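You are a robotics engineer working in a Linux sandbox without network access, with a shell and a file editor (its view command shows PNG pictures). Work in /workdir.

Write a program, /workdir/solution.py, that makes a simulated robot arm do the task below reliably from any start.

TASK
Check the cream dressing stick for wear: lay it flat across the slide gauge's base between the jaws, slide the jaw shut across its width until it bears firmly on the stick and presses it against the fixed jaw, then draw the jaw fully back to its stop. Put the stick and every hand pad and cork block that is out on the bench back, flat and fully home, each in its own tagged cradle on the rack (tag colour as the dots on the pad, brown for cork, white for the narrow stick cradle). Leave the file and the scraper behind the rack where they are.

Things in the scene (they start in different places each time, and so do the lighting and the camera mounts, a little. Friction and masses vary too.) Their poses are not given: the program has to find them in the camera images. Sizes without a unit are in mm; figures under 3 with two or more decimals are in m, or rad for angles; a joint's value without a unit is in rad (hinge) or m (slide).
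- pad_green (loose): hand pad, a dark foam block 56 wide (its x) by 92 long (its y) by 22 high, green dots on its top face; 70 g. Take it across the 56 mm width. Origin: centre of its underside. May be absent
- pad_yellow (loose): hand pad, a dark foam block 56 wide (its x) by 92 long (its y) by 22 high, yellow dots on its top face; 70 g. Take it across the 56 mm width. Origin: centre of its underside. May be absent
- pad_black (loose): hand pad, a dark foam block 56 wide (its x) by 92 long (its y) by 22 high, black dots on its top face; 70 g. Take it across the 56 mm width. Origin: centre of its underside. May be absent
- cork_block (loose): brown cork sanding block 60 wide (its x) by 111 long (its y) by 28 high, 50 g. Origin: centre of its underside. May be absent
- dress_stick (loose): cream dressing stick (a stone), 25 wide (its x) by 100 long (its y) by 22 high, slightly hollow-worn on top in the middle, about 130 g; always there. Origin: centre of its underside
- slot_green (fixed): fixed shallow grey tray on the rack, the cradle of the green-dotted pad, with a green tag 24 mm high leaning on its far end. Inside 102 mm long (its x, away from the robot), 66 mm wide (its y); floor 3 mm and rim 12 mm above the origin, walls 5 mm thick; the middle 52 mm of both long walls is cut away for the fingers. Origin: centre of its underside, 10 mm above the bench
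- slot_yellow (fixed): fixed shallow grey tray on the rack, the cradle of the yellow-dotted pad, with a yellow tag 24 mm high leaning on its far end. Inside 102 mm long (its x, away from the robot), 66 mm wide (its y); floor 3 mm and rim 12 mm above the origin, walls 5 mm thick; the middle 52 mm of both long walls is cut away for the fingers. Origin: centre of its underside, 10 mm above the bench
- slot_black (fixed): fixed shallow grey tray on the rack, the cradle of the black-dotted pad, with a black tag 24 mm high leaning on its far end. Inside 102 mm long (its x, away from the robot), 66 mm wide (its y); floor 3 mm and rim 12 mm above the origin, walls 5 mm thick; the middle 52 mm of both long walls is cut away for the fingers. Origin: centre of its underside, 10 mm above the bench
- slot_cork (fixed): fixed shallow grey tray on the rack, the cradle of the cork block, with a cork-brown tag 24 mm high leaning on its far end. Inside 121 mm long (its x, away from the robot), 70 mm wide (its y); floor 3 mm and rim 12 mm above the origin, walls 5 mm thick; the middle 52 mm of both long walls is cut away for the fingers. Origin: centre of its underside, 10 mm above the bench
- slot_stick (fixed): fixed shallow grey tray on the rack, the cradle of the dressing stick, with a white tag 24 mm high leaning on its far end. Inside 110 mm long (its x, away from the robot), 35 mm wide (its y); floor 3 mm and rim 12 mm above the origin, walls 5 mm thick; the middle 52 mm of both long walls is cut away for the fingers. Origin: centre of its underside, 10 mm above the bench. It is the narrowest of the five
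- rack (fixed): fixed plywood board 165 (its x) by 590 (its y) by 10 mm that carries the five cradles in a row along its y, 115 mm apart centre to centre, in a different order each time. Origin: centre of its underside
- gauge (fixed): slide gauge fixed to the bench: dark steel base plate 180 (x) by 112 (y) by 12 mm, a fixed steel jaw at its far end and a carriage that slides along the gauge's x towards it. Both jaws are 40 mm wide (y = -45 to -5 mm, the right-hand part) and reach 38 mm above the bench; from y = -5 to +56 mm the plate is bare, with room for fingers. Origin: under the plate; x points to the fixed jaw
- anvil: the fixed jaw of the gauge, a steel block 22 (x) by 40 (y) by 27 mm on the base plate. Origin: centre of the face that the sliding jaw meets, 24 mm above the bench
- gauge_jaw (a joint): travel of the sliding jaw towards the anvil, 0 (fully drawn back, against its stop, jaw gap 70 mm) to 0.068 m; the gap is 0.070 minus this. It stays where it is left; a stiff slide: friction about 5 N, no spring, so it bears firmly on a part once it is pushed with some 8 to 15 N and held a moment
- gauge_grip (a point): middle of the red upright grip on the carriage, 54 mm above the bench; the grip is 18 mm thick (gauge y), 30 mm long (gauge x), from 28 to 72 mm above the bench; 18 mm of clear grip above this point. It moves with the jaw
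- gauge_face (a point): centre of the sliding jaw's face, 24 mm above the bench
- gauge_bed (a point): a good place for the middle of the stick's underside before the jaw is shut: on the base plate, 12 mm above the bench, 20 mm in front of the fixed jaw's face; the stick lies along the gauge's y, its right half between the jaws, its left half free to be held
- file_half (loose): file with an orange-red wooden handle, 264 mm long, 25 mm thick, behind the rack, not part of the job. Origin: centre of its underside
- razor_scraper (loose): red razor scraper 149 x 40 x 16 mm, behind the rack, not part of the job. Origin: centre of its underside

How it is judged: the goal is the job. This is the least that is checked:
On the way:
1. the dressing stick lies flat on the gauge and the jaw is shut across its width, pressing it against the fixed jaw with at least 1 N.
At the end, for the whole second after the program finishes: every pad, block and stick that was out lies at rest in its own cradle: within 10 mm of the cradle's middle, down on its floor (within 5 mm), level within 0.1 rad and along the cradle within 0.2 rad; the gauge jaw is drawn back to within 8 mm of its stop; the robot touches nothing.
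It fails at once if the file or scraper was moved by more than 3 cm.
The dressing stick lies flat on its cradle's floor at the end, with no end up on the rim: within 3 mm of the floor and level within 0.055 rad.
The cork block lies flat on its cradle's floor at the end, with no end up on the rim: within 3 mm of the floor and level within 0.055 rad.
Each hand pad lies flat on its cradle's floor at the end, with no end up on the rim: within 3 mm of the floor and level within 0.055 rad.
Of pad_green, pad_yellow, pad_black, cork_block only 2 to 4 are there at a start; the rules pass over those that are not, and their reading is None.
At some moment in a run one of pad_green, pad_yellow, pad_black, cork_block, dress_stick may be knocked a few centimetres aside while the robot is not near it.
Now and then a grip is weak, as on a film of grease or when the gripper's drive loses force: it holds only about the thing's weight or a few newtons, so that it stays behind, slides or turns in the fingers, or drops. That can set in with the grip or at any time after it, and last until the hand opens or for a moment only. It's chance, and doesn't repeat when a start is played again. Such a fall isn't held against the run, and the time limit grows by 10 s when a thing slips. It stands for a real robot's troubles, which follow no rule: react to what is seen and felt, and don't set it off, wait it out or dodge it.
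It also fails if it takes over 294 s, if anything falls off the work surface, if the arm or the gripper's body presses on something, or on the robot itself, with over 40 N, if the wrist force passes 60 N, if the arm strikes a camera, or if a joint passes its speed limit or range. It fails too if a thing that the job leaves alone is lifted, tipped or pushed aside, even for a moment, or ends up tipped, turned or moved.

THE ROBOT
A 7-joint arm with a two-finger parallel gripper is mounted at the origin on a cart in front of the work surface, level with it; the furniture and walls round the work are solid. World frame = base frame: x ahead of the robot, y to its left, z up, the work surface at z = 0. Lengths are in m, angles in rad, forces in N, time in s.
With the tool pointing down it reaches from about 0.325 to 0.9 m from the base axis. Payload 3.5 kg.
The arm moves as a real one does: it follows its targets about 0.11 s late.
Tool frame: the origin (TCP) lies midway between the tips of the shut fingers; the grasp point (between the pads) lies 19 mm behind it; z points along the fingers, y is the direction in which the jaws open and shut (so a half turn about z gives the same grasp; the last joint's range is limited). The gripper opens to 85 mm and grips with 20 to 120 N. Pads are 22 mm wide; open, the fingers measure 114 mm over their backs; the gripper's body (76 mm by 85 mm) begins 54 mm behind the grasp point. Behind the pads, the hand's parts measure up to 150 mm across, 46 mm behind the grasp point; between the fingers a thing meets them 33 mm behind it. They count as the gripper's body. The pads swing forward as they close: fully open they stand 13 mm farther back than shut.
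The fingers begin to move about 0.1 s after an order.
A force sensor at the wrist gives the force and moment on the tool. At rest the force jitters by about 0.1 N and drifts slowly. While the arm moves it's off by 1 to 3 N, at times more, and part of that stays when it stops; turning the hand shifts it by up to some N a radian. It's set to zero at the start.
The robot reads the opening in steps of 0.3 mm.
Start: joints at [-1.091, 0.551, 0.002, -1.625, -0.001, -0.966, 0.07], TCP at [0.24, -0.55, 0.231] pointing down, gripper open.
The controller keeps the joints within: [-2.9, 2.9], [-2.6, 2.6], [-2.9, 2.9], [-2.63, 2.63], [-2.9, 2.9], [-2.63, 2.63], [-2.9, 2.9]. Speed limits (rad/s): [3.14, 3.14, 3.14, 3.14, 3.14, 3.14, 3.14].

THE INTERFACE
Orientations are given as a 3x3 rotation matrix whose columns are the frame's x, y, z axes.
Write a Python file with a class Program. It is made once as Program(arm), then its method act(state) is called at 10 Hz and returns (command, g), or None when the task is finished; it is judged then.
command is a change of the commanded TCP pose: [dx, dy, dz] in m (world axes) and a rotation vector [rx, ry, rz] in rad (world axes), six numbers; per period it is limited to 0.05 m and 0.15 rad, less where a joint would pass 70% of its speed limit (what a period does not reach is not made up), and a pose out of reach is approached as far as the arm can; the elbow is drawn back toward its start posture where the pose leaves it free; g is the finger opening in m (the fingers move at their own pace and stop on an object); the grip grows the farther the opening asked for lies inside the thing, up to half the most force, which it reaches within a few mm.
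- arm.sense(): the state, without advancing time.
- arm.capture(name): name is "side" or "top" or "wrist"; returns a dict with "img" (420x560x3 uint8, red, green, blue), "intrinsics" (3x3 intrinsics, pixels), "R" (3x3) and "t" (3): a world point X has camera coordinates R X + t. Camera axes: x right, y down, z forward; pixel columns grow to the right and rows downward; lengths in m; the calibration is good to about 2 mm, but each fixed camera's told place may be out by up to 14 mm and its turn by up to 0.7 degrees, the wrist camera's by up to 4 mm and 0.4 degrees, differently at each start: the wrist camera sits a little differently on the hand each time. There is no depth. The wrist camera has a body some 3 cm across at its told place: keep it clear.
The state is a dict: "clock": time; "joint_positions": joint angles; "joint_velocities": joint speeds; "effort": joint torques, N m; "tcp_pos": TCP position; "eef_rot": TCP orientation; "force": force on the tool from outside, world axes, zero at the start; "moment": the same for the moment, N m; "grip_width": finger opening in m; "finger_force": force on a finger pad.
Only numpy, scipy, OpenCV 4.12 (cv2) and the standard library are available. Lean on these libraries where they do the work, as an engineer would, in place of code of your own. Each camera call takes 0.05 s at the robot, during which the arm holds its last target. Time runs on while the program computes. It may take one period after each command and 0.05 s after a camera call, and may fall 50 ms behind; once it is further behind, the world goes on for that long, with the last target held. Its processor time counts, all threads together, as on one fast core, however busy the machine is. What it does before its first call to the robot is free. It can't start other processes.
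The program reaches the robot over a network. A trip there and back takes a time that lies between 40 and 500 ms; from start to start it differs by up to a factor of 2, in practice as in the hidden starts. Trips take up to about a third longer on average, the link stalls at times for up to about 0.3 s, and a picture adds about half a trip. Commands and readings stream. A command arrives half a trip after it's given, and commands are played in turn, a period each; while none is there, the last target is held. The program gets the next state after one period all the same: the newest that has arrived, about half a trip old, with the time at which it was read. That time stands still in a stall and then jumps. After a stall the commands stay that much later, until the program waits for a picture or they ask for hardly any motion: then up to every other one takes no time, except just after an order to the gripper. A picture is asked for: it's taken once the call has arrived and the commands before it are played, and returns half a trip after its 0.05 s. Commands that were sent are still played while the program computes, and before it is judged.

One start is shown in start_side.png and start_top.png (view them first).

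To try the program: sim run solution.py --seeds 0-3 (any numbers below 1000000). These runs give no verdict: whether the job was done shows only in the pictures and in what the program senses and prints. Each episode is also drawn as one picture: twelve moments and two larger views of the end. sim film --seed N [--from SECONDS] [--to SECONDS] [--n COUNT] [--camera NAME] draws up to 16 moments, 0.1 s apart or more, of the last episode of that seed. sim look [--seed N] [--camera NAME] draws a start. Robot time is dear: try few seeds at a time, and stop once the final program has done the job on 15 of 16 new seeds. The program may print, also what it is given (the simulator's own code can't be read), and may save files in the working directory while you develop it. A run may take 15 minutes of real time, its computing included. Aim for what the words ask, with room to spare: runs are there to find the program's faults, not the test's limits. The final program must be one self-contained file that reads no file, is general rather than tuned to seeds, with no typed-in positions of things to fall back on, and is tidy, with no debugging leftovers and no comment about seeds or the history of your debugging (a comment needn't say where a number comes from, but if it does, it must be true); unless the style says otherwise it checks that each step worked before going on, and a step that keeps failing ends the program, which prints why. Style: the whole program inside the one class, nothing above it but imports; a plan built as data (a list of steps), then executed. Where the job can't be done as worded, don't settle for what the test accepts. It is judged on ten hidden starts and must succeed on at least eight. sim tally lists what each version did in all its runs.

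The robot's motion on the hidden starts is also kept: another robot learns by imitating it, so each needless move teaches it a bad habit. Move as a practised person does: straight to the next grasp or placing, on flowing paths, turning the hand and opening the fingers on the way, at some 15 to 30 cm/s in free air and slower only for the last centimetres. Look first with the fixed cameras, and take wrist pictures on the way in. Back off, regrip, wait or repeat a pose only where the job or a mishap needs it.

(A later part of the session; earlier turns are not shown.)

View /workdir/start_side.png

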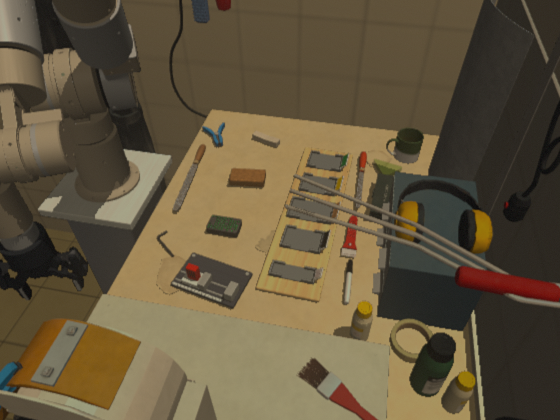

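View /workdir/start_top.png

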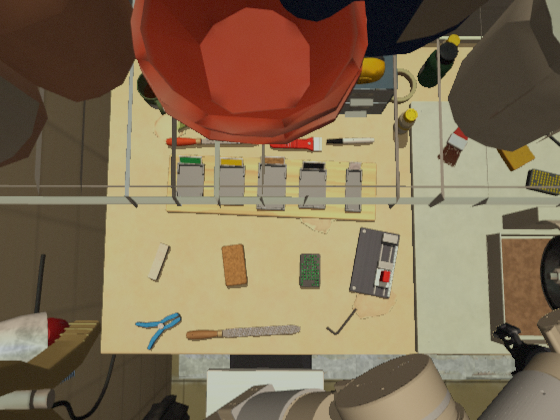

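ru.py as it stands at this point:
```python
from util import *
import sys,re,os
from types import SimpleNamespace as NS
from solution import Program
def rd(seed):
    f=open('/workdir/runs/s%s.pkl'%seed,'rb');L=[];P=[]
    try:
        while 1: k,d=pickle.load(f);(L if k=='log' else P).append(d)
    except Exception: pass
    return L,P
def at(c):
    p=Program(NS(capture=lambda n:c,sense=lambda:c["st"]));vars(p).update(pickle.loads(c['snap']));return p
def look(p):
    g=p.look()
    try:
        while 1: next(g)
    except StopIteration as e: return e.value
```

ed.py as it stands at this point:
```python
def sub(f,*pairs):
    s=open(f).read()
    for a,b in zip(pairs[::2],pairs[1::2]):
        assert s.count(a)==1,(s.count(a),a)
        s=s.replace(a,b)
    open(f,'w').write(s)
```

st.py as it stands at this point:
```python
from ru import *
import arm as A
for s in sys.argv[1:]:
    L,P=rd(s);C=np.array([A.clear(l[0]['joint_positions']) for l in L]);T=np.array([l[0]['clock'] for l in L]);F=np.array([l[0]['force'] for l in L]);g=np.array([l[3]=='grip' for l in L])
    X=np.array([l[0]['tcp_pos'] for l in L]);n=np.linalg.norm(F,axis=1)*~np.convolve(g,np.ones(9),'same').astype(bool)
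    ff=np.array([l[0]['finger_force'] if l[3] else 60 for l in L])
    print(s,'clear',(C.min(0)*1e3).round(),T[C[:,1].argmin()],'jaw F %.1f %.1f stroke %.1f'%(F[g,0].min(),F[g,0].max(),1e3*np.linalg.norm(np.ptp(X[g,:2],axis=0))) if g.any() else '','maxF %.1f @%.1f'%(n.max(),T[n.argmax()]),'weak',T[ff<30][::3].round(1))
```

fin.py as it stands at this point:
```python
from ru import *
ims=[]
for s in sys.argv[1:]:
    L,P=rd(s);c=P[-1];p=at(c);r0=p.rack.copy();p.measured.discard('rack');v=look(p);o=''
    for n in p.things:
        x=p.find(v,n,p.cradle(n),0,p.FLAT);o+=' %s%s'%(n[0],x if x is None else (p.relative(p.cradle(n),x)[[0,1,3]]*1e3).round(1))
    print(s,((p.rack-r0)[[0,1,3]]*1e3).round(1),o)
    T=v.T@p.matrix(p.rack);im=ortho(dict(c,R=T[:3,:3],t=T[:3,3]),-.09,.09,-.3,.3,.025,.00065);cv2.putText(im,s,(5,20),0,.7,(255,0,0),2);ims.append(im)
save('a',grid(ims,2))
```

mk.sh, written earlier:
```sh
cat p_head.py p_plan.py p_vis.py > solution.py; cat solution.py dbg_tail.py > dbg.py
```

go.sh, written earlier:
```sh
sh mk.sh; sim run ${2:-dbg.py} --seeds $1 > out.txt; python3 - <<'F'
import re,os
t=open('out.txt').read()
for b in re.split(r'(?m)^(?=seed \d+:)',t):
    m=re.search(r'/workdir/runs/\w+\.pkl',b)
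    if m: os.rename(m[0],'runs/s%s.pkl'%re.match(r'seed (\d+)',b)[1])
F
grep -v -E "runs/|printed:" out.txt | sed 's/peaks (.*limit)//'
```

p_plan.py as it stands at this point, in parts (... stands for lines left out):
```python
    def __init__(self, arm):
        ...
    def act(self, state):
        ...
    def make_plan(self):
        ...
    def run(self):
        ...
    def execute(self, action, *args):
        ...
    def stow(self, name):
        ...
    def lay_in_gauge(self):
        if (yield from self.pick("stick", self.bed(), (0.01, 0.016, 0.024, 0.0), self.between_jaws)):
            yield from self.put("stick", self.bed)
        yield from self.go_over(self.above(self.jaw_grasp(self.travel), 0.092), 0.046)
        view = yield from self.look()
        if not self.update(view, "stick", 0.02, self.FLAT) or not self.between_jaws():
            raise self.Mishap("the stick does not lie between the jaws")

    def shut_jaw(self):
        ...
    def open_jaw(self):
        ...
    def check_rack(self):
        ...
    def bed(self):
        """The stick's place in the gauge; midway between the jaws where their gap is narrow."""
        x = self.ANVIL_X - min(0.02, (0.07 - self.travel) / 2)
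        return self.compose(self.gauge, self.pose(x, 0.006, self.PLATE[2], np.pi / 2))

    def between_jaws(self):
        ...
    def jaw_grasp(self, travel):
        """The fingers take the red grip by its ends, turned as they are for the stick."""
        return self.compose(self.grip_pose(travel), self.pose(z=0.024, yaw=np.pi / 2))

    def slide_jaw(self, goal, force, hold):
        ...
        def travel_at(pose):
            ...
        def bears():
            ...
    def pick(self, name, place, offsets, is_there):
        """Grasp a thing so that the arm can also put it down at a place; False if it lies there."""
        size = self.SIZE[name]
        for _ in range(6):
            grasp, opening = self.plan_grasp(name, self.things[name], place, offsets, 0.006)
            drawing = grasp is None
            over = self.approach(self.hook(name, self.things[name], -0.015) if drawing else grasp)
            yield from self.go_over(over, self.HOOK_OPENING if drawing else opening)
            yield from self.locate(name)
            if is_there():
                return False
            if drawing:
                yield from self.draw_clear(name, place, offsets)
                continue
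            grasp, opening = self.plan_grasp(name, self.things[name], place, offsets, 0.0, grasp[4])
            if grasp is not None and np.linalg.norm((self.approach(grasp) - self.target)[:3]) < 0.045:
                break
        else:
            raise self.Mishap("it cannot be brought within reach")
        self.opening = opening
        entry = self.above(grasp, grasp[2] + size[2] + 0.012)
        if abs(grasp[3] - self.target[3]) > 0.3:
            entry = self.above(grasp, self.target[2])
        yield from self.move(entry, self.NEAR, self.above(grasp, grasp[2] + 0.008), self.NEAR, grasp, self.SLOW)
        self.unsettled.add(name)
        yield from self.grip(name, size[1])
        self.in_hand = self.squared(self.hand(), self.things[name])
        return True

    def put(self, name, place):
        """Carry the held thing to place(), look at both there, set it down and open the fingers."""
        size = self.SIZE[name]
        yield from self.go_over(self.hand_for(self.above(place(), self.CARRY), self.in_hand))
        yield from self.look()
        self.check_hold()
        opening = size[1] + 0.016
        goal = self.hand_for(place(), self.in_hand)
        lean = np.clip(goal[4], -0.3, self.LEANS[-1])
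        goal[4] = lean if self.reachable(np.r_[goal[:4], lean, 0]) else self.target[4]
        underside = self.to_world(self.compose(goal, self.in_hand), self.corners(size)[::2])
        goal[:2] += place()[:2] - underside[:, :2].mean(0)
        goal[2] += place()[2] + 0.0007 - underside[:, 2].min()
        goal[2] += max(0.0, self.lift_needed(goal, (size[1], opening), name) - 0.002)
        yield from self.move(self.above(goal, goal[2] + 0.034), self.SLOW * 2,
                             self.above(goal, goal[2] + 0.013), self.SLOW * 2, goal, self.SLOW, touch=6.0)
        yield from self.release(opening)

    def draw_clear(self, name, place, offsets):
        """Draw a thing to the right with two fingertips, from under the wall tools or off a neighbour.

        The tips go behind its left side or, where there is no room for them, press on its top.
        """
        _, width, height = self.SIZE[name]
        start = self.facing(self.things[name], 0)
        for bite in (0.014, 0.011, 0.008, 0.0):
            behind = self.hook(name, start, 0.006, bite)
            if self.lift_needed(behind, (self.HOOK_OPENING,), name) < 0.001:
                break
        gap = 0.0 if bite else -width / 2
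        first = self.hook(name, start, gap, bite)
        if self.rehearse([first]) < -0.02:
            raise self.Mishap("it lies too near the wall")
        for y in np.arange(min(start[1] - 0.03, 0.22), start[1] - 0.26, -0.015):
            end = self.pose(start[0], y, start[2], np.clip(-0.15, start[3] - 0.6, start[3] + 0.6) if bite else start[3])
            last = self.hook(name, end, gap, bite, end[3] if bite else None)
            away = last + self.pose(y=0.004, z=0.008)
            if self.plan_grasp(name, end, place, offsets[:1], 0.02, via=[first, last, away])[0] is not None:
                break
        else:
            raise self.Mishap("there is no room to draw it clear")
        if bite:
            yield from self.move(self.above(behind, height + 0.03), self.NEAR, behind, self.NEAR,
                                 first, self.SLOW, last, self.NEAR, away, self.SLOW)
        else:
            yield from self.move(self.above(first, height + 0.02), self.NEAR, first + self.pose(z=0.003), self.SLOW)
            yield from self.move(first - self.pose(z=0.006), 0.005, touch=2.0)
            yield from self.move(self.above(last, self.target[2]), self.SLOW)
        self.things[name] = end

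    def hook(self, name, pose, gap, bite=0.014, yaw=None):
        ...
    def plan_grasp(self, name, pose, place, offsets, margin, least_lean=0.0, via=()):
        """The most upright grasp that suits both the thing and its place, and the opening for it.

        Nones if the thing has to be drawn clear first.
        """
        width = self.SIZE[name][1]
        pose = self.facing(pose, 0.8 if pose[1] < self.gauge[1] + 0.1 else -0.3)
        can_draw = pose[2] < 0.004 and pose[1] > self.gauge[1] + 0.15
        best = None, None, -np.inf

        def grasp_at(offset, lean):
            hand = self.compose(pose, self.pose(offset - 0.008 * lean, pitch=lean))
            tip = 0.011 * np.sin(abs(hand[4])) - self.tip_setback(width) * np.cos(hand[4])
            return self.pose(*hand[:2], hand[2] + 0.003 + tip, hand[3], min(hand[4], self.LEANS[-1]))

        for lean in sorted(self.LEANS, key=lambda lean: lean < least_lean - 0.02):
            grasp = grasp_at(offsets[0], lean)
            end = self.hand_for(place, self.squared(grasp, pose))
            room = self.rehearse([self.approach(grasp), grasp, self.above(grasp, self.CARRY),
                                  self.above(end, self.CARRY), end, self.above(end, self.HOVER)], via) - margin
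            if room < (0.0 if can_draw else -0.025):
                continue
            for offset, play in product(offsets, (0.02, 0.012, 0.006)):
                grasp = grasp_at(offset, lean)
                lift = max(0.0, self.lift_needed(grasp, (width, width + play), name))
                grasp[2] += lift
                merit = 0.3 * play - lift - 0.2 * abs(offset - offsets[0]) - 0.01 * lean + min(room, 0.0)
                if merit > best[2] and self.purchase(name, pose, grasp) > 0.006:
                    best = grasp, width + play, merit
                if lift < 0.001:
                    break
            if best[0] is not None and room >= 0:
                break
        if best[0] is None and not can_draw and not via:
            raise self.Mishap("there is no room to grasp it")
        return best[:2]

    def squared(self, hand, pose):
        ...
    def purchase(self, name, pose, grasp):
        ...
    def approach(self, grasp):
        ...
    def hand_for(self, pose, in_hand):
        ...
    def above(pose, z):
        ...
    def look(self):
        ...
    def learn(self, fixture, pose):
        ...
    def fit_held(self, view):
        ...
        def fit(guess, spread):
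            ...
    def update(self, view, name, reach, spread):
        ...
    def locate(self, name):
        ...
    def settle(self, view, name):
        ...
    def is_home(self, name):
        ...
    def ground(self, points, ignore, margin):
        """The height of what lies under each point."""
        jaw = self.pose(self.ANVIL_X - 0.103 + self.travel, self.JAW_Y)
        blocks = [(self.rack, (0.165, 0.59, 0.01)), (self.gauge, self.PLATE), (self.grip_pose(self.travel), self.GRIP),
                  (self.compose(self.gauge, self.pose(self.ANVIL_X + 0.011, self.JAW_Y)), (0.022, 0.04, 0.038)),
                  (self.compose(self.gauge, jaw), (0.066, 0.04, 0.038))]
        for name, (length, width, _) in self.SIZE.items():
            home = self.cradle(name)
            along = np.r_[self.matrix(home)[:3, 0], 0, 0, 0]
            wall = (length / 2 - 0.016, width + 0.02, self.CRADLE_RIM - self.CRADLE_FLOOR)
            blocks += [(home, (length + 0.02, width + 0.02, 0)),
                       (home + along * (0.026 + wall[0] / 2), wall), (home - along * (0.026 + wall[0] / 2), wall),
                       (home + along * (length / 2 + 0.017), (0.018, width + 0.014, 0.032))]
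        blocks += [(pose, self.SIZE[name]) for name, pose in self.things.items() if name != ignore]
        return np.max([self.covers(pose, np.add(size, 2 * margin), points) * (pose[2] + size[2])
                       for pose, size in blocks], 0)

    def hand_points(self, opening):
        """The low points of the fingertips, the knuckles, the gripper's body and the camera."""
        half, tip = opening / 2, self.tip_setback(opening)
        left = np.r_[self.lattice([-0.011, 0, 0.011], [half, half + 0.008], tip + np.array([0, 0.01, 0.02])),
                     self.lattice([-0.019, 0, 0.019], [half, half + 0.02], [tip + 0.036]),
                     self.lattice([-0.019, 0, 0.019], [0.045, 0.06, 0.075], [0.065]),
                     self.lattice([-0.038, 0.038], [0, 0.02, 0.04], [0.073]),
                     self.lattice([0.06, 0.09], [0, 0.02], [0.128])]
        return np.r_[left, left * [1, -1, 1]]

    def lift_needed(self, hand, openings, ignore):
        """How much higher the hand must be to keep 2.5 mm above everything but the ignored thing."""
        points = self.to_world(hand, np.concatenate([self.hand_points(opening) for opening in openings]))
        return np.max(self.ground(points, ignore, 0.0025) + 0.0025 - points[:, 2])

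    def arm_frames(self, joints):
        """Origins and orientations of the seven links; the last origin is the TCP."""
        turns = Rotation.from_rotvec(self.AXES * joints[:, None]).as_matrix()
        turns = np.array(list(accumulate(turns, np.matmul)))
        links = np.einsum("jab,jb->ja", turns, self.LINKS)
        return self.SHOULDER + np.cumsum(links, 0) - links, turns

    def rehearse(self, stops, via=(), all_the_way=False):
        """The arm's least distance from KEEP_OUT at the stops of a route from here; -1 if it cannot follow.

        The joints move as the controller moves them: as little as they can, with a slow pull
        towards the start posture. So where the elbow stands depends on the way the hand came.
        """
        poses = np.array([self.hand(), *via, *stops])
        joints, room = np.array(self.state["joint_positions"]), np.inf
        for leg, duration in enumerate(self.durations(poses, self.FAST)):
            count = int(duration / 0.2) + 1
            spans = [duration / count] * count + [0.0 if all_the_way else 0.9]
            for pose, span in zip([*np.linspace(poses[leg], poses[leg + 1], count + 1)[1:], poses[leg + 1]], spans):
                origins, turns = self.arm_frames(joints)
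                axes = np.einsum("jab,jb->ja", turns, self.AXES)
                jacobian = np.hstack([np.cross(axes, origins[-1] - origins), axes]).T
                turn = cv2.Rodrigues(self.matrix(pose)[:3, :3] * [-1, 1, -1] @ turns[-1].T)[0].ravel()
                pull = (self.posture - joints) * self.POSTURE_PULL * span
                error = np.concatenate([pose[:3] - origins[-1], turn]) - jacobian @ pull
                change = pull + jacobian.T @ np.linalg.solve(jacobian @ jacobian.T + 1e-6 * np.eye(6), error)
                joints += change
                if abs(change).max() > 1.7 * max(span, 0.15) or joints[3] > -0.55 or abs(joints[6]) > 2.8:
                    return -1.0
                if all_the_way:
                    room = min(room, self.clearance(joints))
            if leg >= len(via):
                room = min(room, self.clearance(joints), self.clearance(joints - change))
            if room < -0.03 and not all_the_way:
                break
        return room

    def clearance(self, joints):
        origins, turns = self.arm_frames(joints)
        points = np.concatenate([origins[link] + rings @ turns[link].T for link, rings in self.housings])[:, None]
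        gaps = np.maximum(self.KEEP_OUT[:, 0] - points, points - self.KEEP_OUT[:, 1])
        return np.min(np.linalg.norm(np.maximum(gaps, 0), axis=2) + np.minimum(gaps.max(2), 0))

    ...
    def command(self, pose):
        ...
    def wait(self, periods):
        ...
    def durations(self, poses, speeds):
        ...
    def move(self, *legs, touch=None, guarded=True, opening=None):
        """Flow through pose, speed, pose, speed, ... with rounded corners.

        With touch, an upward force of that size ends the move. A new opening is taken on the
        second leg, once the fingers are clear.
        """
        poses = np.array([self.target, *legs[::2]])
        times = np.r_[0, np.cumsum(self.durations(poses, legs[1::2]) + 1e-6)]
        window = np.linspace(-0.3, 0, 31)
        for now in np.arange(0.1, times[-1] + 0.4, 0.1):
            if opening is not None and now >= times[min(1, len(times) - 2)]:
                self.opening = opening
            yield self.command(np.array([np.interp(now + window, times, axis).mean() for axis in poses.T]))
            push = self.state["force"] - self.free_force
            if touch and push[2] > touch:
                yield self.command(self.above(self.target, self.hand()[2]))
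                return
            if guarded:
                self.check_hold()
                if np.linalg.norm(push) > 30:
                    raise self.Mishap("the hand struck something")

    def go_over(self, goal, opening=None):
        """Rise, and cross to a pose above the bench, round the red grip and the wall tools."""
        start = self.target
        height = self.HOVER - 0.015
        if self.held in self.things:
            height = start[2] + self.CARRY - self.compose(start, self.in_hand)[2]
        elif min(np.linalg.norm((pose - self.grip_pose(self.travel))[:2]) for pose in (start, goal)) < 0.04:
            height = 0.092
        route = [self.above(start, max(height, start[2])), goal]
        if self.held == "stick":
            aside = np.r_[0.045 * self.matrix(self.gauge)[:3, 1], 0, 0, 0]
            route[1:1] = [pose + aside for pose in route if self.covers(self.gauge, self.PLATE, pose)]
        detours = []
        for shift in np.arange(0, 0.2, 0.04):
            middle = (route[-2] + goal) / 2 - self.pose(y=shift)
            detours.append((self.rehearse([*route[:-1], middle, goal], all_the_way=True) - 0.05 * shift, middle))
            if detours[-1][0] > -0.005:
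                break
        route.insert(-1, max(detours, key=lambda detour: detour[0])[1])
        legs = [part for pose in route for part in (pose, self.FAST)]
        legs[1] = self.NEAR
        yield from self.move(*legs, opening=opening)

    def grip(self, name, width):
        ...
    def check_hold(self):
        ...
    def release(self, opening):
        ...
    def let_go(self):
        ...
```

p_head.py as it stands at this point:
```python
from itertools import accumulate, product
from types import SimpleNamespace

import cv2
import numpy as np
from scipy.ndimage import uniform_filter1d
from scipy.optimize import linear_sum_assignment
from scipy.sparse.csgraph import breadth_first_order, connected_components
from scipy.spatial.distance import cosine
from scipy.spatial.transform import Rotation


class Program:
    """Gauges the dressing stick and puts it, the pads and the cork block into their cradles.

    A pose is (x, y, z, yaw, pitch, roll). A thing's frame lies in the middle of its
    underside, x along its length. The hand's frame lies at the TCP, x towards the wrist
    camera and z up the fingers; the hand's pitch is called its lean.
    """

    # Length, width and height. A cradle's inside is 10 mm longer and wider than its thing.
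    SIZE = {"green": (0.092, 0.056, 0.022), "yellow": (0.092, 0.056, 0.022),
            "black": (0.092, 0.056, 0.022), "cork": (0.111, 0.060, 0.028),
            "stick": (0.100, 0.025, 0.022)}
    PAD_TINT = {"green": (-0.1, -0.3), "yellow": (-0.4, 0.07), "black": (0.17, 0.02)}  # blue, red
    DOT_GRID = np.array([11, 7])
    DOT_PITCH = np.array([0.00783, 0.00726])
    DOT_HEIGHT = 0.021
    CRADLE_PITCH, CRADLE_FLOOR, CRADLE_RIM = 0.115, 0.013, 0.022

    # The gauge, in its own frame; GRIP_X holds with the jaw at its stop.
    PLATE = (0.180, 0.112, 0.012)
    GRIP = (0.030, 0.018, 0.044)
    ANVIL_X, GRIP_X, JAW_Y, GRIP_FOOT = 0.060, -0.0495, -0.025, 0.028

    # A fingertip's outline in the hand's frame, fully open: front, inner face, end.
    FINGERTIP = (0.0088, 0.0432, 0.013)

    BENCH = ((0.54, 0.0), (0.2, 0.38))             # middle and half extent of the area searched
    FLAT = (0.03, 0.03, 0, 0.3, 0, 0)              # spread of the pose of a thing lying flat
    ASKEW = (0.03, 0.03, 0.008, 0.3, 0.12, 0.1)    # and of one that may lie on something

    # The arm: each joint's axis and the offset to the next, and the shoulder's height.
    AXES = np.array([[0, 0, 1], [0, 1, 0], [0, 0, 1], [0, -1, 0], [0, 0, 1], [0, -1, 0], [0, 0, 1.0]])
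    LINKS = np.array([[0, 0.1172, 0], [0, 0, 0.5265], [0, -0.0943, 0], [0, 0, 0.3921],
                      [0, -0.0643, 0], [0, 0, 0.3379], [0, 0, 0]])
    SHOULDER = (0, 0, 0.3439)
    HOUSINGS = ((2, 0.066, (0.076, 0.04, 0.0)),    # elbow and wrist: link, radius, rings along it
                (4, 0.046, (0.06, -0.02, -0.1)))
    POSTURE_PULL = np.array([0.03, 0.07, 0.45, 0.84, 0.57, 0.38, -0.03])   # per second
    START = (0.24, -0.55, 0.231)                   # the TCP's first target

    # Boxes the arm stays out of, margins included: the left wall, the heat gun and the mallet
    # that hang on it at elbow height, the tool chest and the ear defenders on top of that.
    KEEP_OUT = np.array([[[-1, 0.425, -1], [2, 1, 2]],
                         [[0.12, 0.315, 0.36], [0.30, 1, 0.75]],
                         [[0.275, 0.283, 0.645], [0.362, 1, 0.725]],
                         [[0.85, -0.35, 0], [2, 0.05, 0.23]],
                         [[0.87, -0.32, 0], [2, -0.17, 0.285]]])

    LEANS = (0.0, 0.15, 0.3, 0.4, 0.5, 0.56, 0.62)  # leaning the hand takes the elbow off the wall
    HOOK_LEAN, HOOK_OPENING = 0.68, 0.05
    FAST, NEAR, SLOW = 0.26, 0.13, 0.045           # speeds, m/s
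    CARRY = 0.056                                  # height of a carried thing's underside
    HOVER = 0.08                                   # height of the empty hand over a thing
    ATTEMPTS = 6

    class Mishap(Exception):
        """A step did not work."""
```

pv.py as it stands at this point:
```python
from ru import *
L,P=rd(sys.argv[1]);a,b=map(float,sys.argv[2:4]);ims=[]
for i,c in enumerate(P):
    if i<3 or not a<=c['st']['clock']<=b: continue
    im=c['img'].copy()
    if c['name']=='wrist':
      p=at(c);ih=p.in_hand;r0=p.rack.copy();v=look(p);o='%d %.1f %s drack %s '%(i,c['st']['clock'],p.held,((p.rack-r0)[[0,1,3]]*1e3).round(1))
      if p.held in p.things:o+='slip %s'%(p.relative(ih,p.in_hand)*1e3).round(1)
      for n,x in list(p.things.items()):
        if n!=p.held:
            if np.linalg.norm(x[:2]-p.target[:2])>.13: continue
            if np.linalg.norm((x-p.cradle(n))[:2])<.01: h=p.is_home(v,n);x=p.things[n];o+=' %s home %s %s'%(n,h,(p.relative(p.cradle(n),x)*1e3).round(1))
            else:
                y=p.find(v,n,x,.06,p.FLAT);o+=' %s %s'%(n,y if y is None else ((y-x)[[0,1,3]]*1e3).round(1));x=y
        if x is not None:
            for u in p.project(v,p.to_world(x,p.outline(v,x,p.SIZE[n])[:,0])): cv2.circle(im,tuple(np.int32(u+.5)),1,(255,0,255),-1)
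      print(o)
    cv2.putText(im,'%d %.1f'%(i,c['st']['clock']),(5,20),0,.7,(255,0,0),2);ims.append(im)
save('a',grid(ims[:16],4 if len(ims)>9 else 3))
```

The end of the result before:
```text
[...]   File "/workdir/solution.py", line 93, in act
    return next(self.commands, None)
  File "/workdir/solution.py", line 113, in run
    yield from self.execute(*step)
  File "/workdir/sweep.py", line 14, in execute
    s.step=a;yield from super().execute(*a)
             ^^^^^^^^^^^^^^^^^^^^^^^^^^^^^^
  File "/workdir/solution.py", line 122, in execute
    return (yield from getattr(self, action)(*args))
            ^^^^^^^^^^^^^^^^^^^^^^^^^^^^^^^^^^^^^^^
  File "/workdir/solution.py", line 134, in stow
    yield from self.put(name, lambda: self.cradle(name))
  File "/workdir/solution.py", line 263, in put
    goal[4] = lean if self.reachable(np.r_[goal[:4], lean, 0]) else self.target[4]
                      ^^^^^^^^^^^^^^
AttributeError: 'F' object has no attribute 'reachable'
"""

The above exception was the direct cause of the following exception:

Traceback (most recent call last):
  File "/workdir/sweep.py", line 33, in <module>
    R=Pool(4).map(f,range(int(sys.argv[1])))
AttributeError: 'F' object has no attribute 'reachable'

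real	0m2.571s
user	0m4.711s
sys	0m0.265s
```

```bash
cd /workdir; export OMP_NUM_THREADS=1; sed -i 's/self.reachable(np.r_\[goal\[:4\], lean, 0\])/self.rehearse([np.r_[goal[:4], lean, 0]]) > -0.01/' p_plan.py; sh mk.sh; time python3 sweep.py 120
```

```text
cpu [0.4795 0.9063] time 44.13000000000036 draws 2.2 clear [ 0.0374 -0.0136 -0.0209  0.0283] mallet<0 0.075
speed 50 2.57 (('lay_in_gauge',), 'stick', array([ 0.49, -0.29,  0.06,  1.63,  0.62]))
speed 14 2.18 (('lay_in_gauge',), None, array([ 0.45, -0.32,  0.09,  1.59,  0.14]))
speed 87 2.06 (('lay_in_gauge',), None, array([ 0.43, -0.33,  0.09,  1.45,  0.14]))
speed 115 1.97 (('lay_in_gauge',), None, array([ 0.45, -0.34,  0.09,  1.42,  0.19]))
speed 38 1.93 (('lay_in_gauge',), None, array([ 0.44, -0.31,  0.09,  1.39,  0.14]))
speed 82 1.71 (('stow', 'stick'), None, array([ 0.45, -0.31,  0.09,  1.75,  0.23]))
clear 24 [ 0.0821 -0.0136  0.0416  0.0939] (('lay_in_gauge',), 'stick', array([ 0.47, -0.21,  0.06,  1.44,  0.62]))
clear 49 [ 0.0824 -0.0044  0.0527  0.031 ] (('lay_in_gauge',), 'stick', array([ 0.44,  0.31,  0.06, -0.16,  0.62]))
clear 83 [ 0.082  -0.0037  0.0619  0.0984] (('lay_in_gauge',), 'stick', array([0.42, 0.19, 0.06, 0.06, 0.62]))
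clear 85 [ 0.0374 -0.0036 -0.0187  0.0375] (('stow', 'stick'), 'stick', array([ 0.52, -0.16,  0.06,  1.3 ,  0.4 ]))
clear 37 [ 0.07   -0.0022  0.0188  0.0818] (('lay_in_gauge',), 'stick', array([ 0.49, -0.25,  0.06,  1.49,  0.62]))
clear 0 [ 0.047  -0.0015 -0.0095  0.0404] (('stow', 'stick'), 'stick', array([ 0.48, -0.21,  0.06,  1.56,  0.4 ]))
clear 94 [ 0.0828 -0.0014  0.0552  0.0666] (('stow', 'cork'), 'cork', array([0.42, 0.19, 0.05, 0.07, 0.62]))
clear 73 [ 0.0862 -0.0009  0.0618  0.1031] (('stow', 'yellow'), None, array([ 0.44,  0.22,  0.04, -0.03,  0.62]))
clear 31 [ 0.0793 -0.      0.0335  0.0961] (('stow', 'green'), 'green', array([0.45, 0.19, 0.05, 0.05, 0.56]))
clear 81 [0.0862 0.     0.0648 0.0855] (('stow', 'black'), 'black', array([ 0.4 ,  0.19,  0.05, -0.11,  0.62]))
clear 39 [0.0771 0.0001 0.0214 0.0807] (('stow', 'green'), 'green', array([ 0.6 ,  0.19,  0.06, -0.06,  0.3 ]))
clear 110 [0.0691 0.0004 0.0107 0.0707] (('lay_in_gauge',), 'stick', array([ 0.47, -0.23,  0.06,  1.59,  0.5 ]))
2 ['21.7 s, lay_in_gauge: there is no room to draw it clear'] {'g': array([0.42, 0.2 , 0.17]), 's': array([0.41, 0.3 , 0.23])}
3 ['30.5 s, lay_in_gauge: there is no room to draw it clear'] {'g': array([ 0.39,  0.2 , -0.07]), 's': array([0.38, 0.31, 0.22])}
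4 ['19.1 s, stow stick: there is no room to grasp it'] {'y': array([0.46, 0.19, 0.04])}
5 ['18.0 s, lay_in_gauge: there is no room to draw it clear'] {'s': array([ 0.39,  0.34, -0.04])}
11 ['12.7 s, stow stick: there is no room to grasp it'] {'y': array([ 0.41,  0.32, -0.04])}
13 ['12.6 s, stow stick: there is no room to grasp it'] {'g': array([ 0.42,  0.2 , -0.14]), 'y': array([0.42, 0.33, 0.29])}
15 ['44.5 s, stow yellow: there is no room to draw it clear'] {'y': array([0.46, 0.33, 0.33]), 's': array([0.44, 0.19, 0.05])}
17 ['25.4 s, lay_in_gauge: there is no room to draw it clear'] {'y': array([0.45, 0.19, 0.02]), 's': array([0.39, 0.33, 0.01])}
18 ['53.6 s, stow cork: there is no room to draw it clear'] {'c': array([ 0.43,  0.3 , -0.13]), 'g': array([ 0.43,  0.2 , -0.18])}
19 ['50.1 s, stow green: there is no room to draw it clear'] {'g': array([0.4 , 0.33, 0.18]), 'c': array([0.42, 0.2 , 0.01])}
21 ['52.9 s, stow green: there is no room to draw it clear'] {'g': array([0.43, 0.33, 0.19]), 's': array([0.42, 0.19, 0.17])}
23 ['42.6 s, stow green: there is no room to draw it clear'] {'b': array([0.43, 0.2 , 0.04]), 'g': array([0.4 , 0.33, 0.32])}
24 ['27.2 s, stow stick: there is no room to grasp it'] {'c': array([0.42, 0.19, 0.05])}
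25 ['48.9 s, stow yellow: there is no room to draw it clear'] {'y': array([0.42, 0.33, 0.09]), 'c': array([0.43, 0.2 , 0.04])}
31 ['42.6 s, stow cork: there is no room to draw it clear'] {'c': array([0.41, 0.33, 0.14]), 'g': array([0.45, 0.2 , 0.05])}
35 ['37.2 s, lay_in_gauge: there is no room to draw it clear'] {'c': array([0.42, 0.19, 0.13]), 's': array([0.42, 0.34, 0.02])}
39 ['47.6 s, stow yellow: there is no room to draw it clear'] {'y': array([0.39, 0.33, 0.17]), 's': array([ 0.44,  0.2 , -0.2 ])}
41 ['35.3 s, stow cork: there is no room to draw it clear'] {'c': array([0.45, 0.34, 0.39])}
42 ['22.1 s, lay_in_gauge: there is no room to draw it clear'] {'b': array([0.45, 0.2 , 0.09]), 's': array([0.41, 0.31, 0.24])}
45 ['47.5 s, stow green: there is no room to draw it clear'] {'g': array([0.42, 0.33, 0.14]), 's': array([ 0.42,  0.19, -0.24])}
47 ['48.7 s, stow cork: there is no room to draw it clear'] {'g': array([ 0.43,  0.19, -0.07]), 'c': array([0.42, 0.33, 0.05])}
49 ['16.7 s, lay_in_gauge: there is no room to draw it clear'] {'g': array([ 0.43,  0.19, -0.13]), 's': array([ 0.44,  0.32, -0.19])}
54 ['23.7 s, lay_in_gauge: there is no room to draw it clear'] {'s': array([0.41, 0.3 , 0.27])}
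59 ['31.0 s, lay_in_gauge: there is no room to draw it clear'] {'y': array([0.4, 0.2, 0.1]), 's': array([0.41, 0.32, 0.  ])}
61 ['24.4 s, lay_in_gauge: there is no room to draw it clear'] {'b': array([0.46, 0.2 , 0.07]), 's': array([ 0.39,  0.34, -0.28])}
64 ['36.2 s, stow black: there is no room to draw it clear'] {'b': array([0.43, 0.3 , 0.1 ]), 'g': array([0.44, 0.2 , 0.02])}
69 ['33.8 s, stow green: there is no room to draw it clear'] {'y': array([0.39, 0.2 , 0.12]), 'g': array([0.43, 0.34, 0.08])}
71 ['18.2 s, lay_in_gauge: there is no room to draw it clear'] {'s': array([0.38, 0.31, 0.39])}
75 ['17.0 s, lay_in_gauge: there is no room to draw it clear'] {'s': array([ 0.43,  0.34, -0.22])}
77 ['41.7 s, stow cork: there is no room to draw it clear'] {'y': array([ 0.45,  0.19, -0.06]), 'c': array([ 0.39,  0.32, -0.44])}
79 ['41.3 s, stow black: there is no room to draw it clear'] {'c': array([ 0.39,  0.2 , -0.16]), 'b': array([0.42, 0.31, 0.2 ])}
83 ['41.9 s, stow black: there is no room to draw it clear'] {'b': array([ 0.45,  0.33, -0.01]), 's': array([0.41, 0.2 , 0.02])}
84 ['33.6 s, stow cork: there is no room to draw it clear'] {'c': array([ 0.41,  0.3 , -0.06]), 'b': array([ 0.43,  0.19, -0.03])}
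85 ['34.4 s, stow green: there is no room to draw it clear'] {'y': array([ 0.46,  0.19, -0.07]), 'g': array([0.37, 0.32, 0.15])}
88 ['40.2 s, stow green: there is no room to draw it clear'] {'g': array([ 0.4 ,  0.31, -0.08]), 'c': array([0.45, 0.2 , 0.17])}
89 ['36.8 s, stow yellow: there is no room to draw it clear'] {'y': array([ 0.44,  0.32, -0.05])}
91 ['32.1 s, stow stick: there is no room to grasp it'] {'b': array([0.44, 0.33, 0.22]), 's': array([ 0.43,  0.19, -0.07])}
93 ['43.3 s, stow cork: there is no room to draw it clear'] {'c': array([0.47, 0.34, 0.02]), 's': array([ 0.41,  0.19, -0.06])}
94 ['41.8 s, stow yellow: there is no room to draw it clear'] {'y': array([ 0.41,  0.3 , -0.12]), 'c': array([0.43, 0.19, 0.07])}
95 ['29.2 s, lay_in_gauge: there is no room to draw it clear'] {'c': array([0.41, 0.2 , 0.06]), 's': array([0.43, 0.33, 0.15])}
96 ['19.7 s, stow stick: there is no room to grasp it'] {'c': array([ 0.46,  0.2 , -0.03]), 'y': array([0.4 , 0.3 , 0.06])}
99 ['28.8 s, stow cork: there is no room to draw it clear'] {'c': array([0.44, 0.32, 0.12])}
103 ['40.5 s, stow black: there is no room to draw it clear'] {'b': array([ 0.43,  0.31, -0.45]), 'y': array([ 0.45,  0.2 , -0.11])}
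105 ['32.6 s, stow yellow: there is no room to draw it clear'] {'y': array([0.43, 0.33, 0.17]), 'g': array([0.45, 0.2 , 0.04])}
108 ['41.0 s, stow cork: there is no room to draw it clear'] {'c': array([0.41, 0.3 , 0.13]), 'g': array([ 0.39,  0.2 , -0.14])}
109 ['41.7 s, stow black: there is no room to draw it clear'] {'g': array([ 0.45,  0.2 , -0.13]), 'b': array([0.43, 0.32, 0.21])}
112 ['34.4 s, stow black: there is no room to draw it clear'] {'b': array([0.4 , 0.3 , 0.17]), 'g': array([ 0.44,  0.19, -0.06])}
115 ['30.6 s, stow black: there is no room to draw it clear'] {'b': array([ 0.43,  0.32, -0.07]), 's': array([ 0.44,  0.19, -0.06])}
119 ['46.8 s, stow green: there is no room to draw it clear'] {'b': array([ 0.46,  0.2 , -0.15]), 'g': array([0.45, 0.34, 0.05])}

real	1m41.425s
user	5m59.051s
sys	0m0.900s
```

```bash
cd /workdir; python3 - <<'E'
from ru import *
d=load('d0')[8]
ims=[]
for z in (.02,.1,.17,.24):
    r=[ortho(d[n],.15,.75,-.85,-.25,z,.0012) for n in('top','side','wrist')]
    for o in r:o[::83,::3]=255;o[::3,::83]=255
    ims+=r
save('a',grid(ims,3))
E
```

View /workdir/pics/a.png

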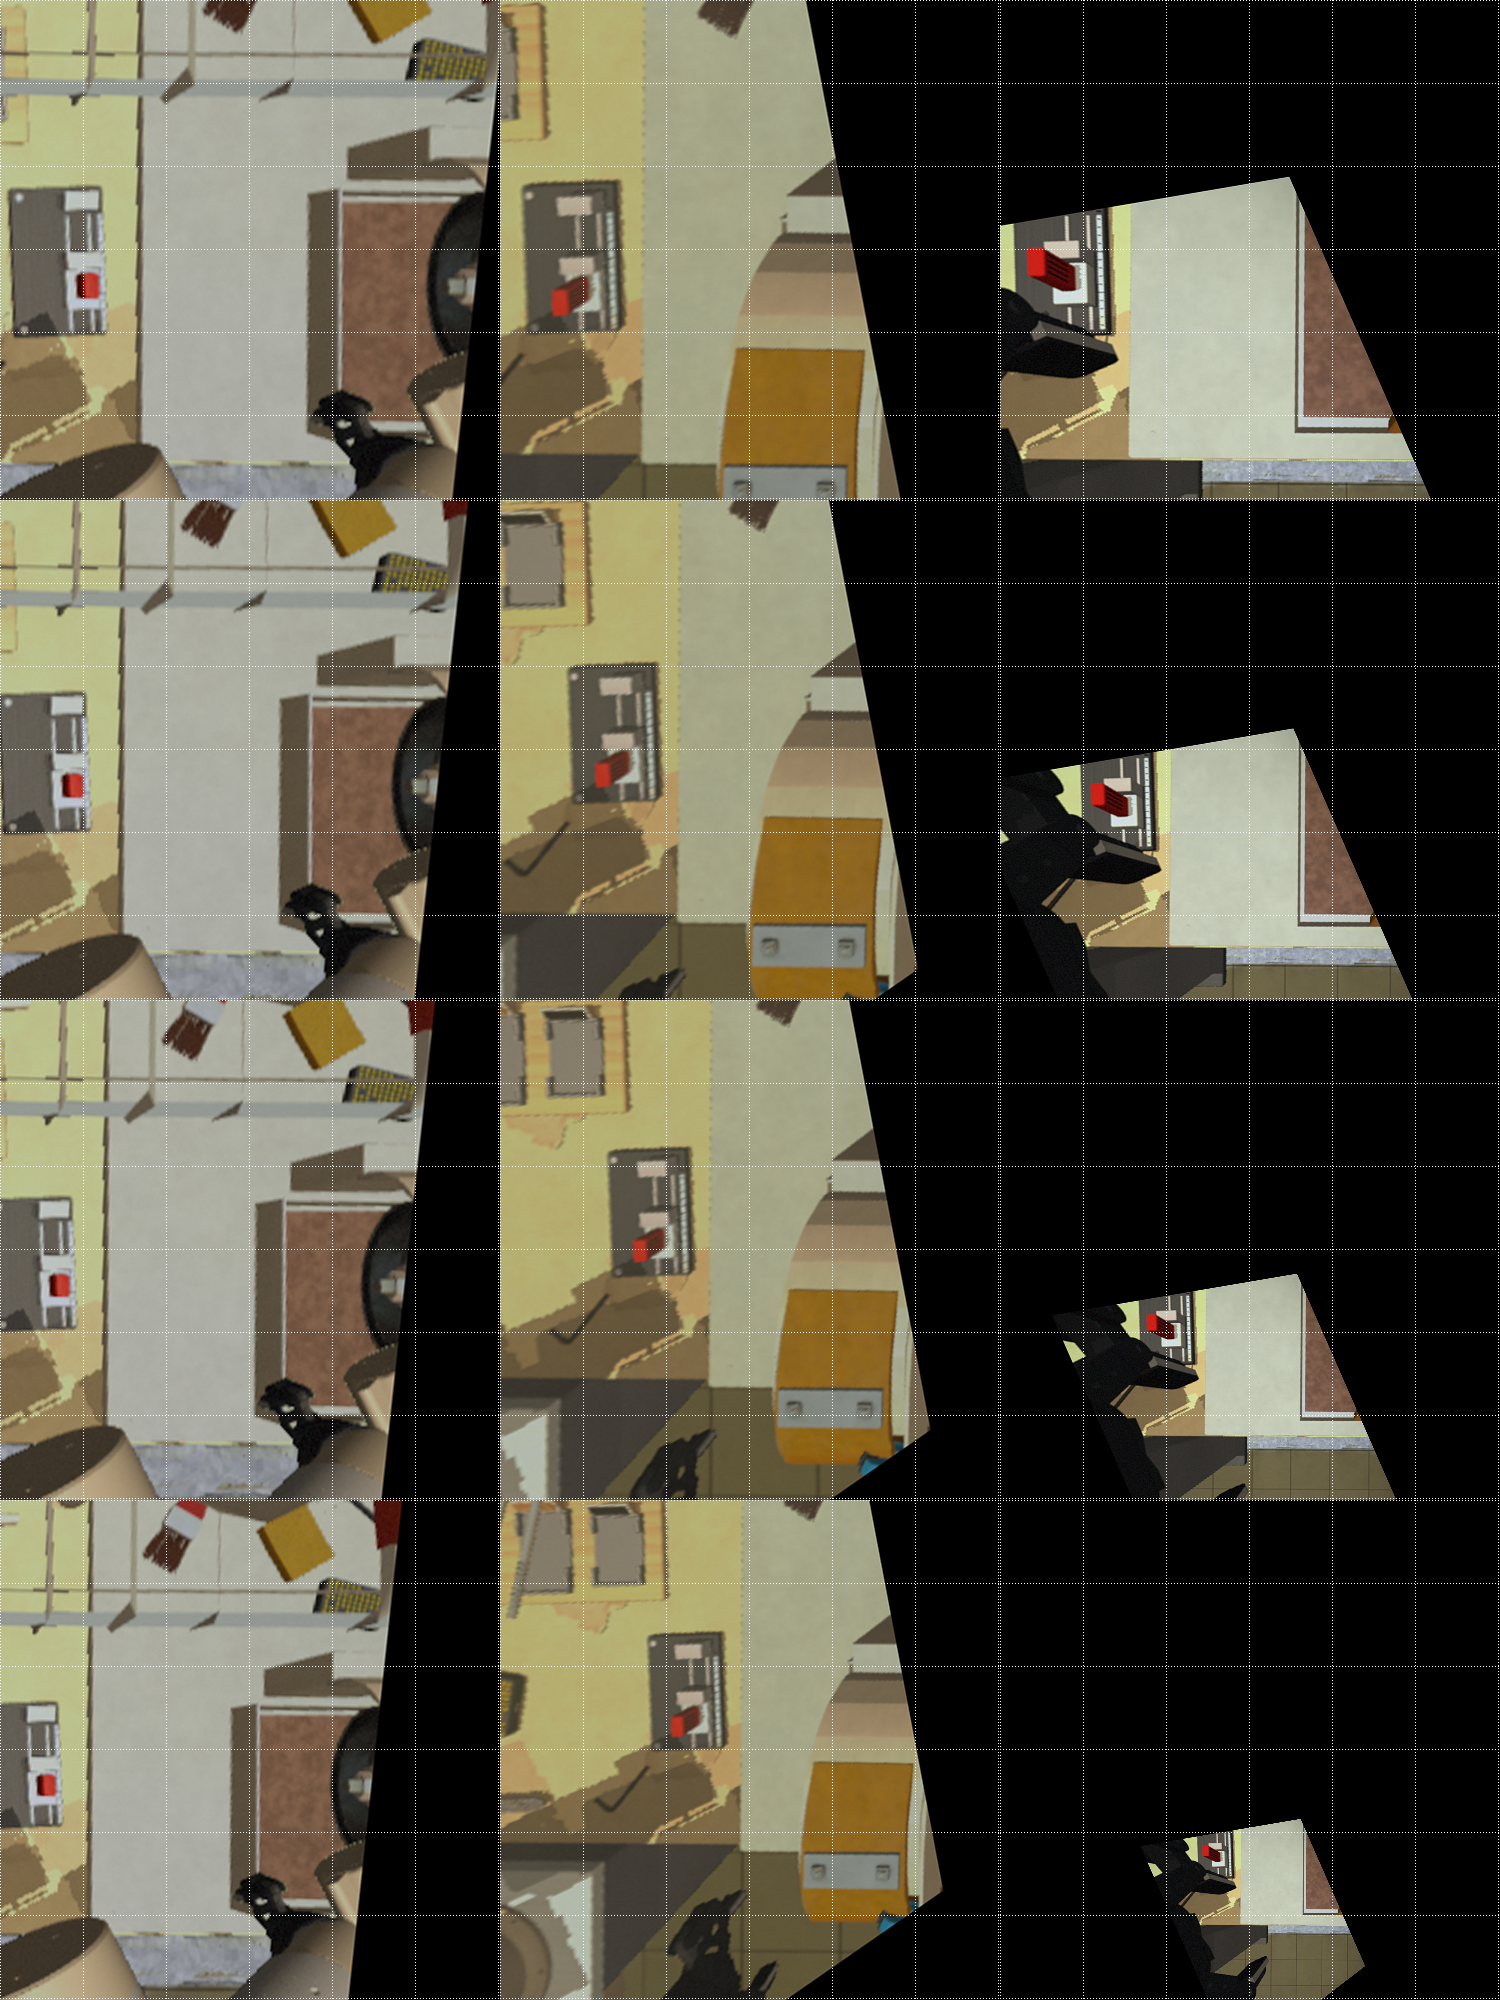

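```bash
cd /workdir; export OMP_NUM_THREADS=1; cat >> ed.py <<'E'
def rep(f,a,b,t):
    s=open(f).read();i=s.index(a);j=s.index(b,i);open(f,'w').write(s[:i]+t+s[j:])
E
python3 - <<'E'
from ed import *
f='p_plan.py'
rep(f,"    def rehearse","    def clearance",'''    def follow(self, poses, durations):
        """Predict the joints along a route; yields the leg, the joints and their greatest speed.

        They move as the controller moves them: as little as they can, with a slow pull towards
        the start posture. So where the elbow stands depends on the way the hand came.
        """
        joints = np.array(self.state["joint_positions"])
        for leg, duration in enumerate(durations):
            count = int(duration / 0.25) + 1
            for pose in np.linspace(poses[leg], poses[leg + 1], count + 1)[1:]:
                origins, turns = self.arm_frames(joints)
                axes = np.einsum("jab,jb->ja", turns, self.AXES)
                jacobian = np.hstack([np.cross(axes, origins[-1] - origins), axes]).T
                turn = cv2.Rodrigues(self.matrix(pose)[:3, :3] * [-1, 1, -1] @ turns[-1].T)[0].ravel()
                pull = (self.posture - joints) * self.POSTURE_PULL * duration / count
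                error = np.concatenate([pose[:3] - origins[-1], turn]) - jacobian @ pull
                change = pull + jacobian.T @ np.linalg.solve(jacobian @ jacobian.T + 1e-6 * np.eye(6), error)
                joints = joints + change
                yield leg, joints, abs(change).max() / max(duration / count, 0.12)

    def rehearse(self, stops, via=(), dwell=0.9):
        """The arm's least distance from KEEP_OUT while it dwells at the stops of a route from here.

        Without dwelling, the whole way counts. -1 where the arm cannot follow.
        """
        poses = np.array([self.target, *via, *np.repeat(stops, 2, 0)])
        durations = self.durations(poses, self.FAST)
        durations[len(via) + 1::2] = dwell
        room = np.inf
        for leg, joints, _ in self.follow(poses, durations):
            if joints[3] > -0.55 or abs(joints[6]) > 2.8:
                return -1.0
            if not dwell or (leg > len(via) and (leg - len(via)) % 2):
                room = min(room, self.clearance(joints))
            if dwell and room < -0.03:
                break
        return room

''')
sub(f,'all_the_way=True','dwell=0.0','''        times = np.r_[0, np.cumsum(self.durations(poses, legs[1::2]) + 1e-6)]
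''','''        durations = self.durations(poses, legs[1::2])
        stretch = np.ones(len(durations))
        for leg, _, speed in self.follow(poses, durations):
            stretch[leg] = max(stretch[leg], speed / 1.5)
        times = np.r_[0, np.cumsum(durations * stretch + 1e-6)]
''','(0.01, 0.016, 0.024, 0.0)','(-0.011, -0.018, -0.026, -0.033)','self.PLATE[2], np.pi / 2','self.PLATE[2], -np.pi / 2','z=0.024, yaw=np.pi / 2','z=0.024, yaw=-np.pi / 2',
'pose = self.facing(pose, 0.8 if pose[1] < self.gauge[1] + 0.1 else -0.3)','pose = self.facing(pose, -0.6)',
'''                lift = max(0.0, self.lift_needed(grasp, (width, width + play), name))
''','''                end = self.hand_for(place, self.squared(grasp, pose))
                lift = max(0.0, self.lift_needed([grasp, end], (width, width + play), name))
''','self.lift_needed(goal,','self.lift_needed([goal],','self.lift_needed(behind,','self.lift_needed([behind],',
'lift_needed(self, hand,','lift_needed(self, hands,','''self.to_world(hand, np.concatenate([self.hand_points(opening) for opening in openings]))''','''np.concatenate([self.to_world(hand, self.hand_points(opening))
                                 for hand, opening in product(hands, openings)])''','[0, 0.02, 0.04], [0.073]','[0, 0.02, 0.043], [0.073]','(0.022, 0.04, 0.038)','(0.022, 0.045, 0.038)','(0.066, 0.04, 0.038)','(0.066, 0.045, 0.038)',
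'''(self.gauge, self.PLATE), (self.grip_pose(self.travel), self.GRIP),''','''(self.gauge, self.PLATE),
                  (self.grip_pose(self.travel), np.add(self.GRIP, (0.002, 0.005, 0))),''',
'''        if self.held == "stick":
            aside''','''        if self.held == "stick":
            aside''')
sub('p_head.py','[[0.12, 0.315, 0.36], [0.30, 1, 0.75]]','[[0.12, 0.32, 0.36], [0.34, 1, 0.74]]')
E
sh mk.sh; time python3 sweep.py 120 | head -50
```

```text
cpu [0.3373 1.3738] time 47.95250000000041 draws 1.25 clear [ 0.069  -0.015   0.0477  0.0376] mallet<0 0.125
speed 106 1.5 (('stow', 'cork'), None, array([ 0.44,  0.29,  0.08, -1.4 ,  0.63]))
speed 55 1.46 (('lay_in_gauge',), None, array([ 0.37,  0.31,  0.08, -1.47,  0.68]))
speed 82 1.46 (('stow', 'black'), None, array([ 0.41,  0.3 ,  0.08, -1.45,  0.65]))
speed 63 1.45 (('stow', 'cork'), None, array([ 0.43,  0.3 ,  0.08, -1.39,  0.62]))
speed 53 1.43 (('lay_in_gauge',), None, array([ 0.42,  0.22,  0.01, -1.57,  0.68]))
speed 113 1.43 (('stow', 'yellow'), None, array([ 0.42,  0.22,  0.01, -1.59,  0.68]))
clear 91 [ 0.069  -0.015   0.0477  0.0656] (('stow', 'black'), None, array([ 0.61,  0.26,  0.08, -0.13,  0.21]))
clear 118 [ 0.077  -0.0087  0.0497  0.0523] (('lay_in_gauge',), 'stick', array([ 0.44,  0.3 ,  0.06, -0.23,  0.62]))
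clear 61 [ 0.0777 -0.0086  0.0562  0.0725] (('check_rack',), None, array([0.64, 0.24, 0.08, 0.02, 0.15]))
clear 13 [ 0.079  -0.0067  0.0565  0.0687] (('stow', 'cork'), None, array([0.65, 0.24, 0.08, 0.04, 0.15]))
clear 11 [ 0.0802 -0.0061  0.0603  0.0834] (('stow', 'stick'), None, array([0.64, 0.23, 0.08, 0.01, 0.15]))
clear 82 [ 0.0832 -0.0037  0.0621  0.0714] (('stow', 'black'), None, array([ 0.6 ,  0.26,  0.08, -0.43,  0.29]))
clear 96 [ 0.0855 -0.0027  0.0633  0.0746] (('stow', 'cork'), None, array([0.65, 0.24, 0.08, 0.  , 0.16]))
clear 94 [ 0.0812 -0.0025  0.0592  0.0675] (('stow', 'cork'), 'cork', array([0.42, 0.19, 0.02, 0.07, 0.62]))
clear 99 [ 0.0873 -0.0012  0.0663  0.0814] (('stow', 'stick'), None, array([0.65, 0.23, 0.08, 0.  , 0.15]))
clear 4 [ 0.0873 -0.0012  0.0664  0.0818] (('stow', 'stick'), None, array([0.65, 0.23, 0.08, 0.06, 0.15]))
clear 115 [ 0.0841 -0.0012  0.0658  0.1211] (('lay_in_gauge',), 'stick', array([ 0.4 ,  0.19,  0.05, -0.06,  0.62]))
clear 66 [ 0.0869 -0.0009  0.066   0.0786] (('stow', 'green'), None, array([ 0.6 ,  0.26,  0.08, -0.45,  0.29]))

real	1m10.120s
user	4m18.246s
sys	0m0.586s
```

```bash
cd /workdir; export OMP_NUM_THREADS=1; python3 - <<'E'
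from ed import *
f='p_plan.py'
rep(f,'        if self.held == "stick":\n            aside','        detours = []','')
sub(f,'for lean in sorted(self.LEANS, key=lambda lean: lean < least_lean - 0.02):','for lean in [lean for lean in self.LEANS if lean >= least_lean]:','0.0, grasp[4])','0.0, grasp[4] - 0.07)','0.02, via=[first','0.02, 0.3, [first','0.26, -0.015)','0.28, -0.02)',
'''            room = self.rehearse([self.approach(grasp), grasp, self.above(grasp, self.CARRY),
                                  self.above(end, self.CARRY), end, self.above(end, self.HOVER)], via) - margin''','''            stops = [self.approach(grasp), grasp, self.above(grasp, self.CARRY), self.above(end, self.CARRY),
                     end, self.above(end, self.CARRY), self.above(end, self.HOVER)]
            room = self.rehearse(stops, via) - margin''')
sub('p_head.py','[[0.275, 0.283, 0.645], [0.362, 1, 0.725]]','[[0.275, 0.28, 0.64], [0.365, 1, 0.725]]')
E
sed -i 's/h=p.is_home(v,n);/p.things[n]=p.cradle(n);h=p.update(v,n,0,p.ASKEW) and p.is_home(n);/' pv.py
sh go.sh 0,1,7,8; python3 st.py 0 1 7 8; python3 fin.py 0 1 7 8
```

```text
seed 0: ran (61.44 s, 1.72 s of it while the program computed)
  : {'wrist_N': 20.96, 'joint_speed': 0.38}
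    The jaw bears on the stick at a gap of about 26 mm.
    Done: the stick is gauged and everything is in its cradle.
seed 1: ran (50.3 s, 1.38 s of it while the program computed)
  : {'wrist_N': 18.45, 'joint_speed': 0.4}
    32.1 s, lay_in_gauge: the stick does not lie between the jaws
    The jaw bears on the stick at a gap of about 25 mm.
    Done: the stick is gauged and everything is in its cradle.
seed 7: ran (48.53 s, 1.43 s of it while the program computed)
  : {'wrist_N': 19.22, 'joint_speed': 0.36}
    The jaw bears on the stick at a gap of about 25 mm.
    Done: the stick is gauged and everything is in its cradle.
seed 8: ran (61.89 s, 1.82 s of it while the program computed)
  : {'wrist_N': 19.62, 'joint_speed': 0.38}
    The jaw bears on the stick at a gap of about 25 mm.
    Done: the stick is gauged and everything is in its cradle.
seed 0 drawn, picture: /workdir/pics/film_35_0.png
seed 1 drawn, picture: /workdir/pics/film_35_1.png
seed 7 drawn, picture: /workdir/pics/film_35_7.png
seed 8 drawn, picture: /workdir/pics/film_35_8.png
4 run
0 clear [ 98.  14.  84. 103.] 40.7583 jaw F -13.7 8.7 stroke 45.2 maxF 16.4 @57.4 weak []
1 clear [88.  2. 61. 64.] 47.5167 jaw F -14.8 7.0 stroke 45.2 maxF 11.3 @5.2 weak []
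7 clear [92. 12. 82. 73.] 14.5583 jaw F -13.0 8.3 stroke 45.2 maxF 17.2 @13.4 weak []
8 clear [92. 10. 78. 59.] 55.3417 jaw F -13.9 7.5 stroke 45.2 maxF 12.0 @5.7 weak []
0 [-0.9  0.7 -0.6]  c[3.3 1.1 1.1] b[-2.5 -1.7 22.8] y[-5.4  0.1 -5.1] s[2.1 1.  1. ]
1 [-0.4  0.   1.4]  g[ 0.9 -0.3  3. ] b[-3.6  4.6 -5.2] s[ 2.1 -2.3 -0. ]
7 [-1.1 -0.5 -0.2]  b[-5.  -3.8 -5.4] y[ 1.1 -0.7 -1.2] s[-0.7  0.   0.7]
8 [-2.6 -1.  -4.5]  g[ 4.  -1.6  2.1] b[-0.3 -1.8  2. ] y[ 1.6 -0.7  1.1] s[0.2 5.2 3.2]
```

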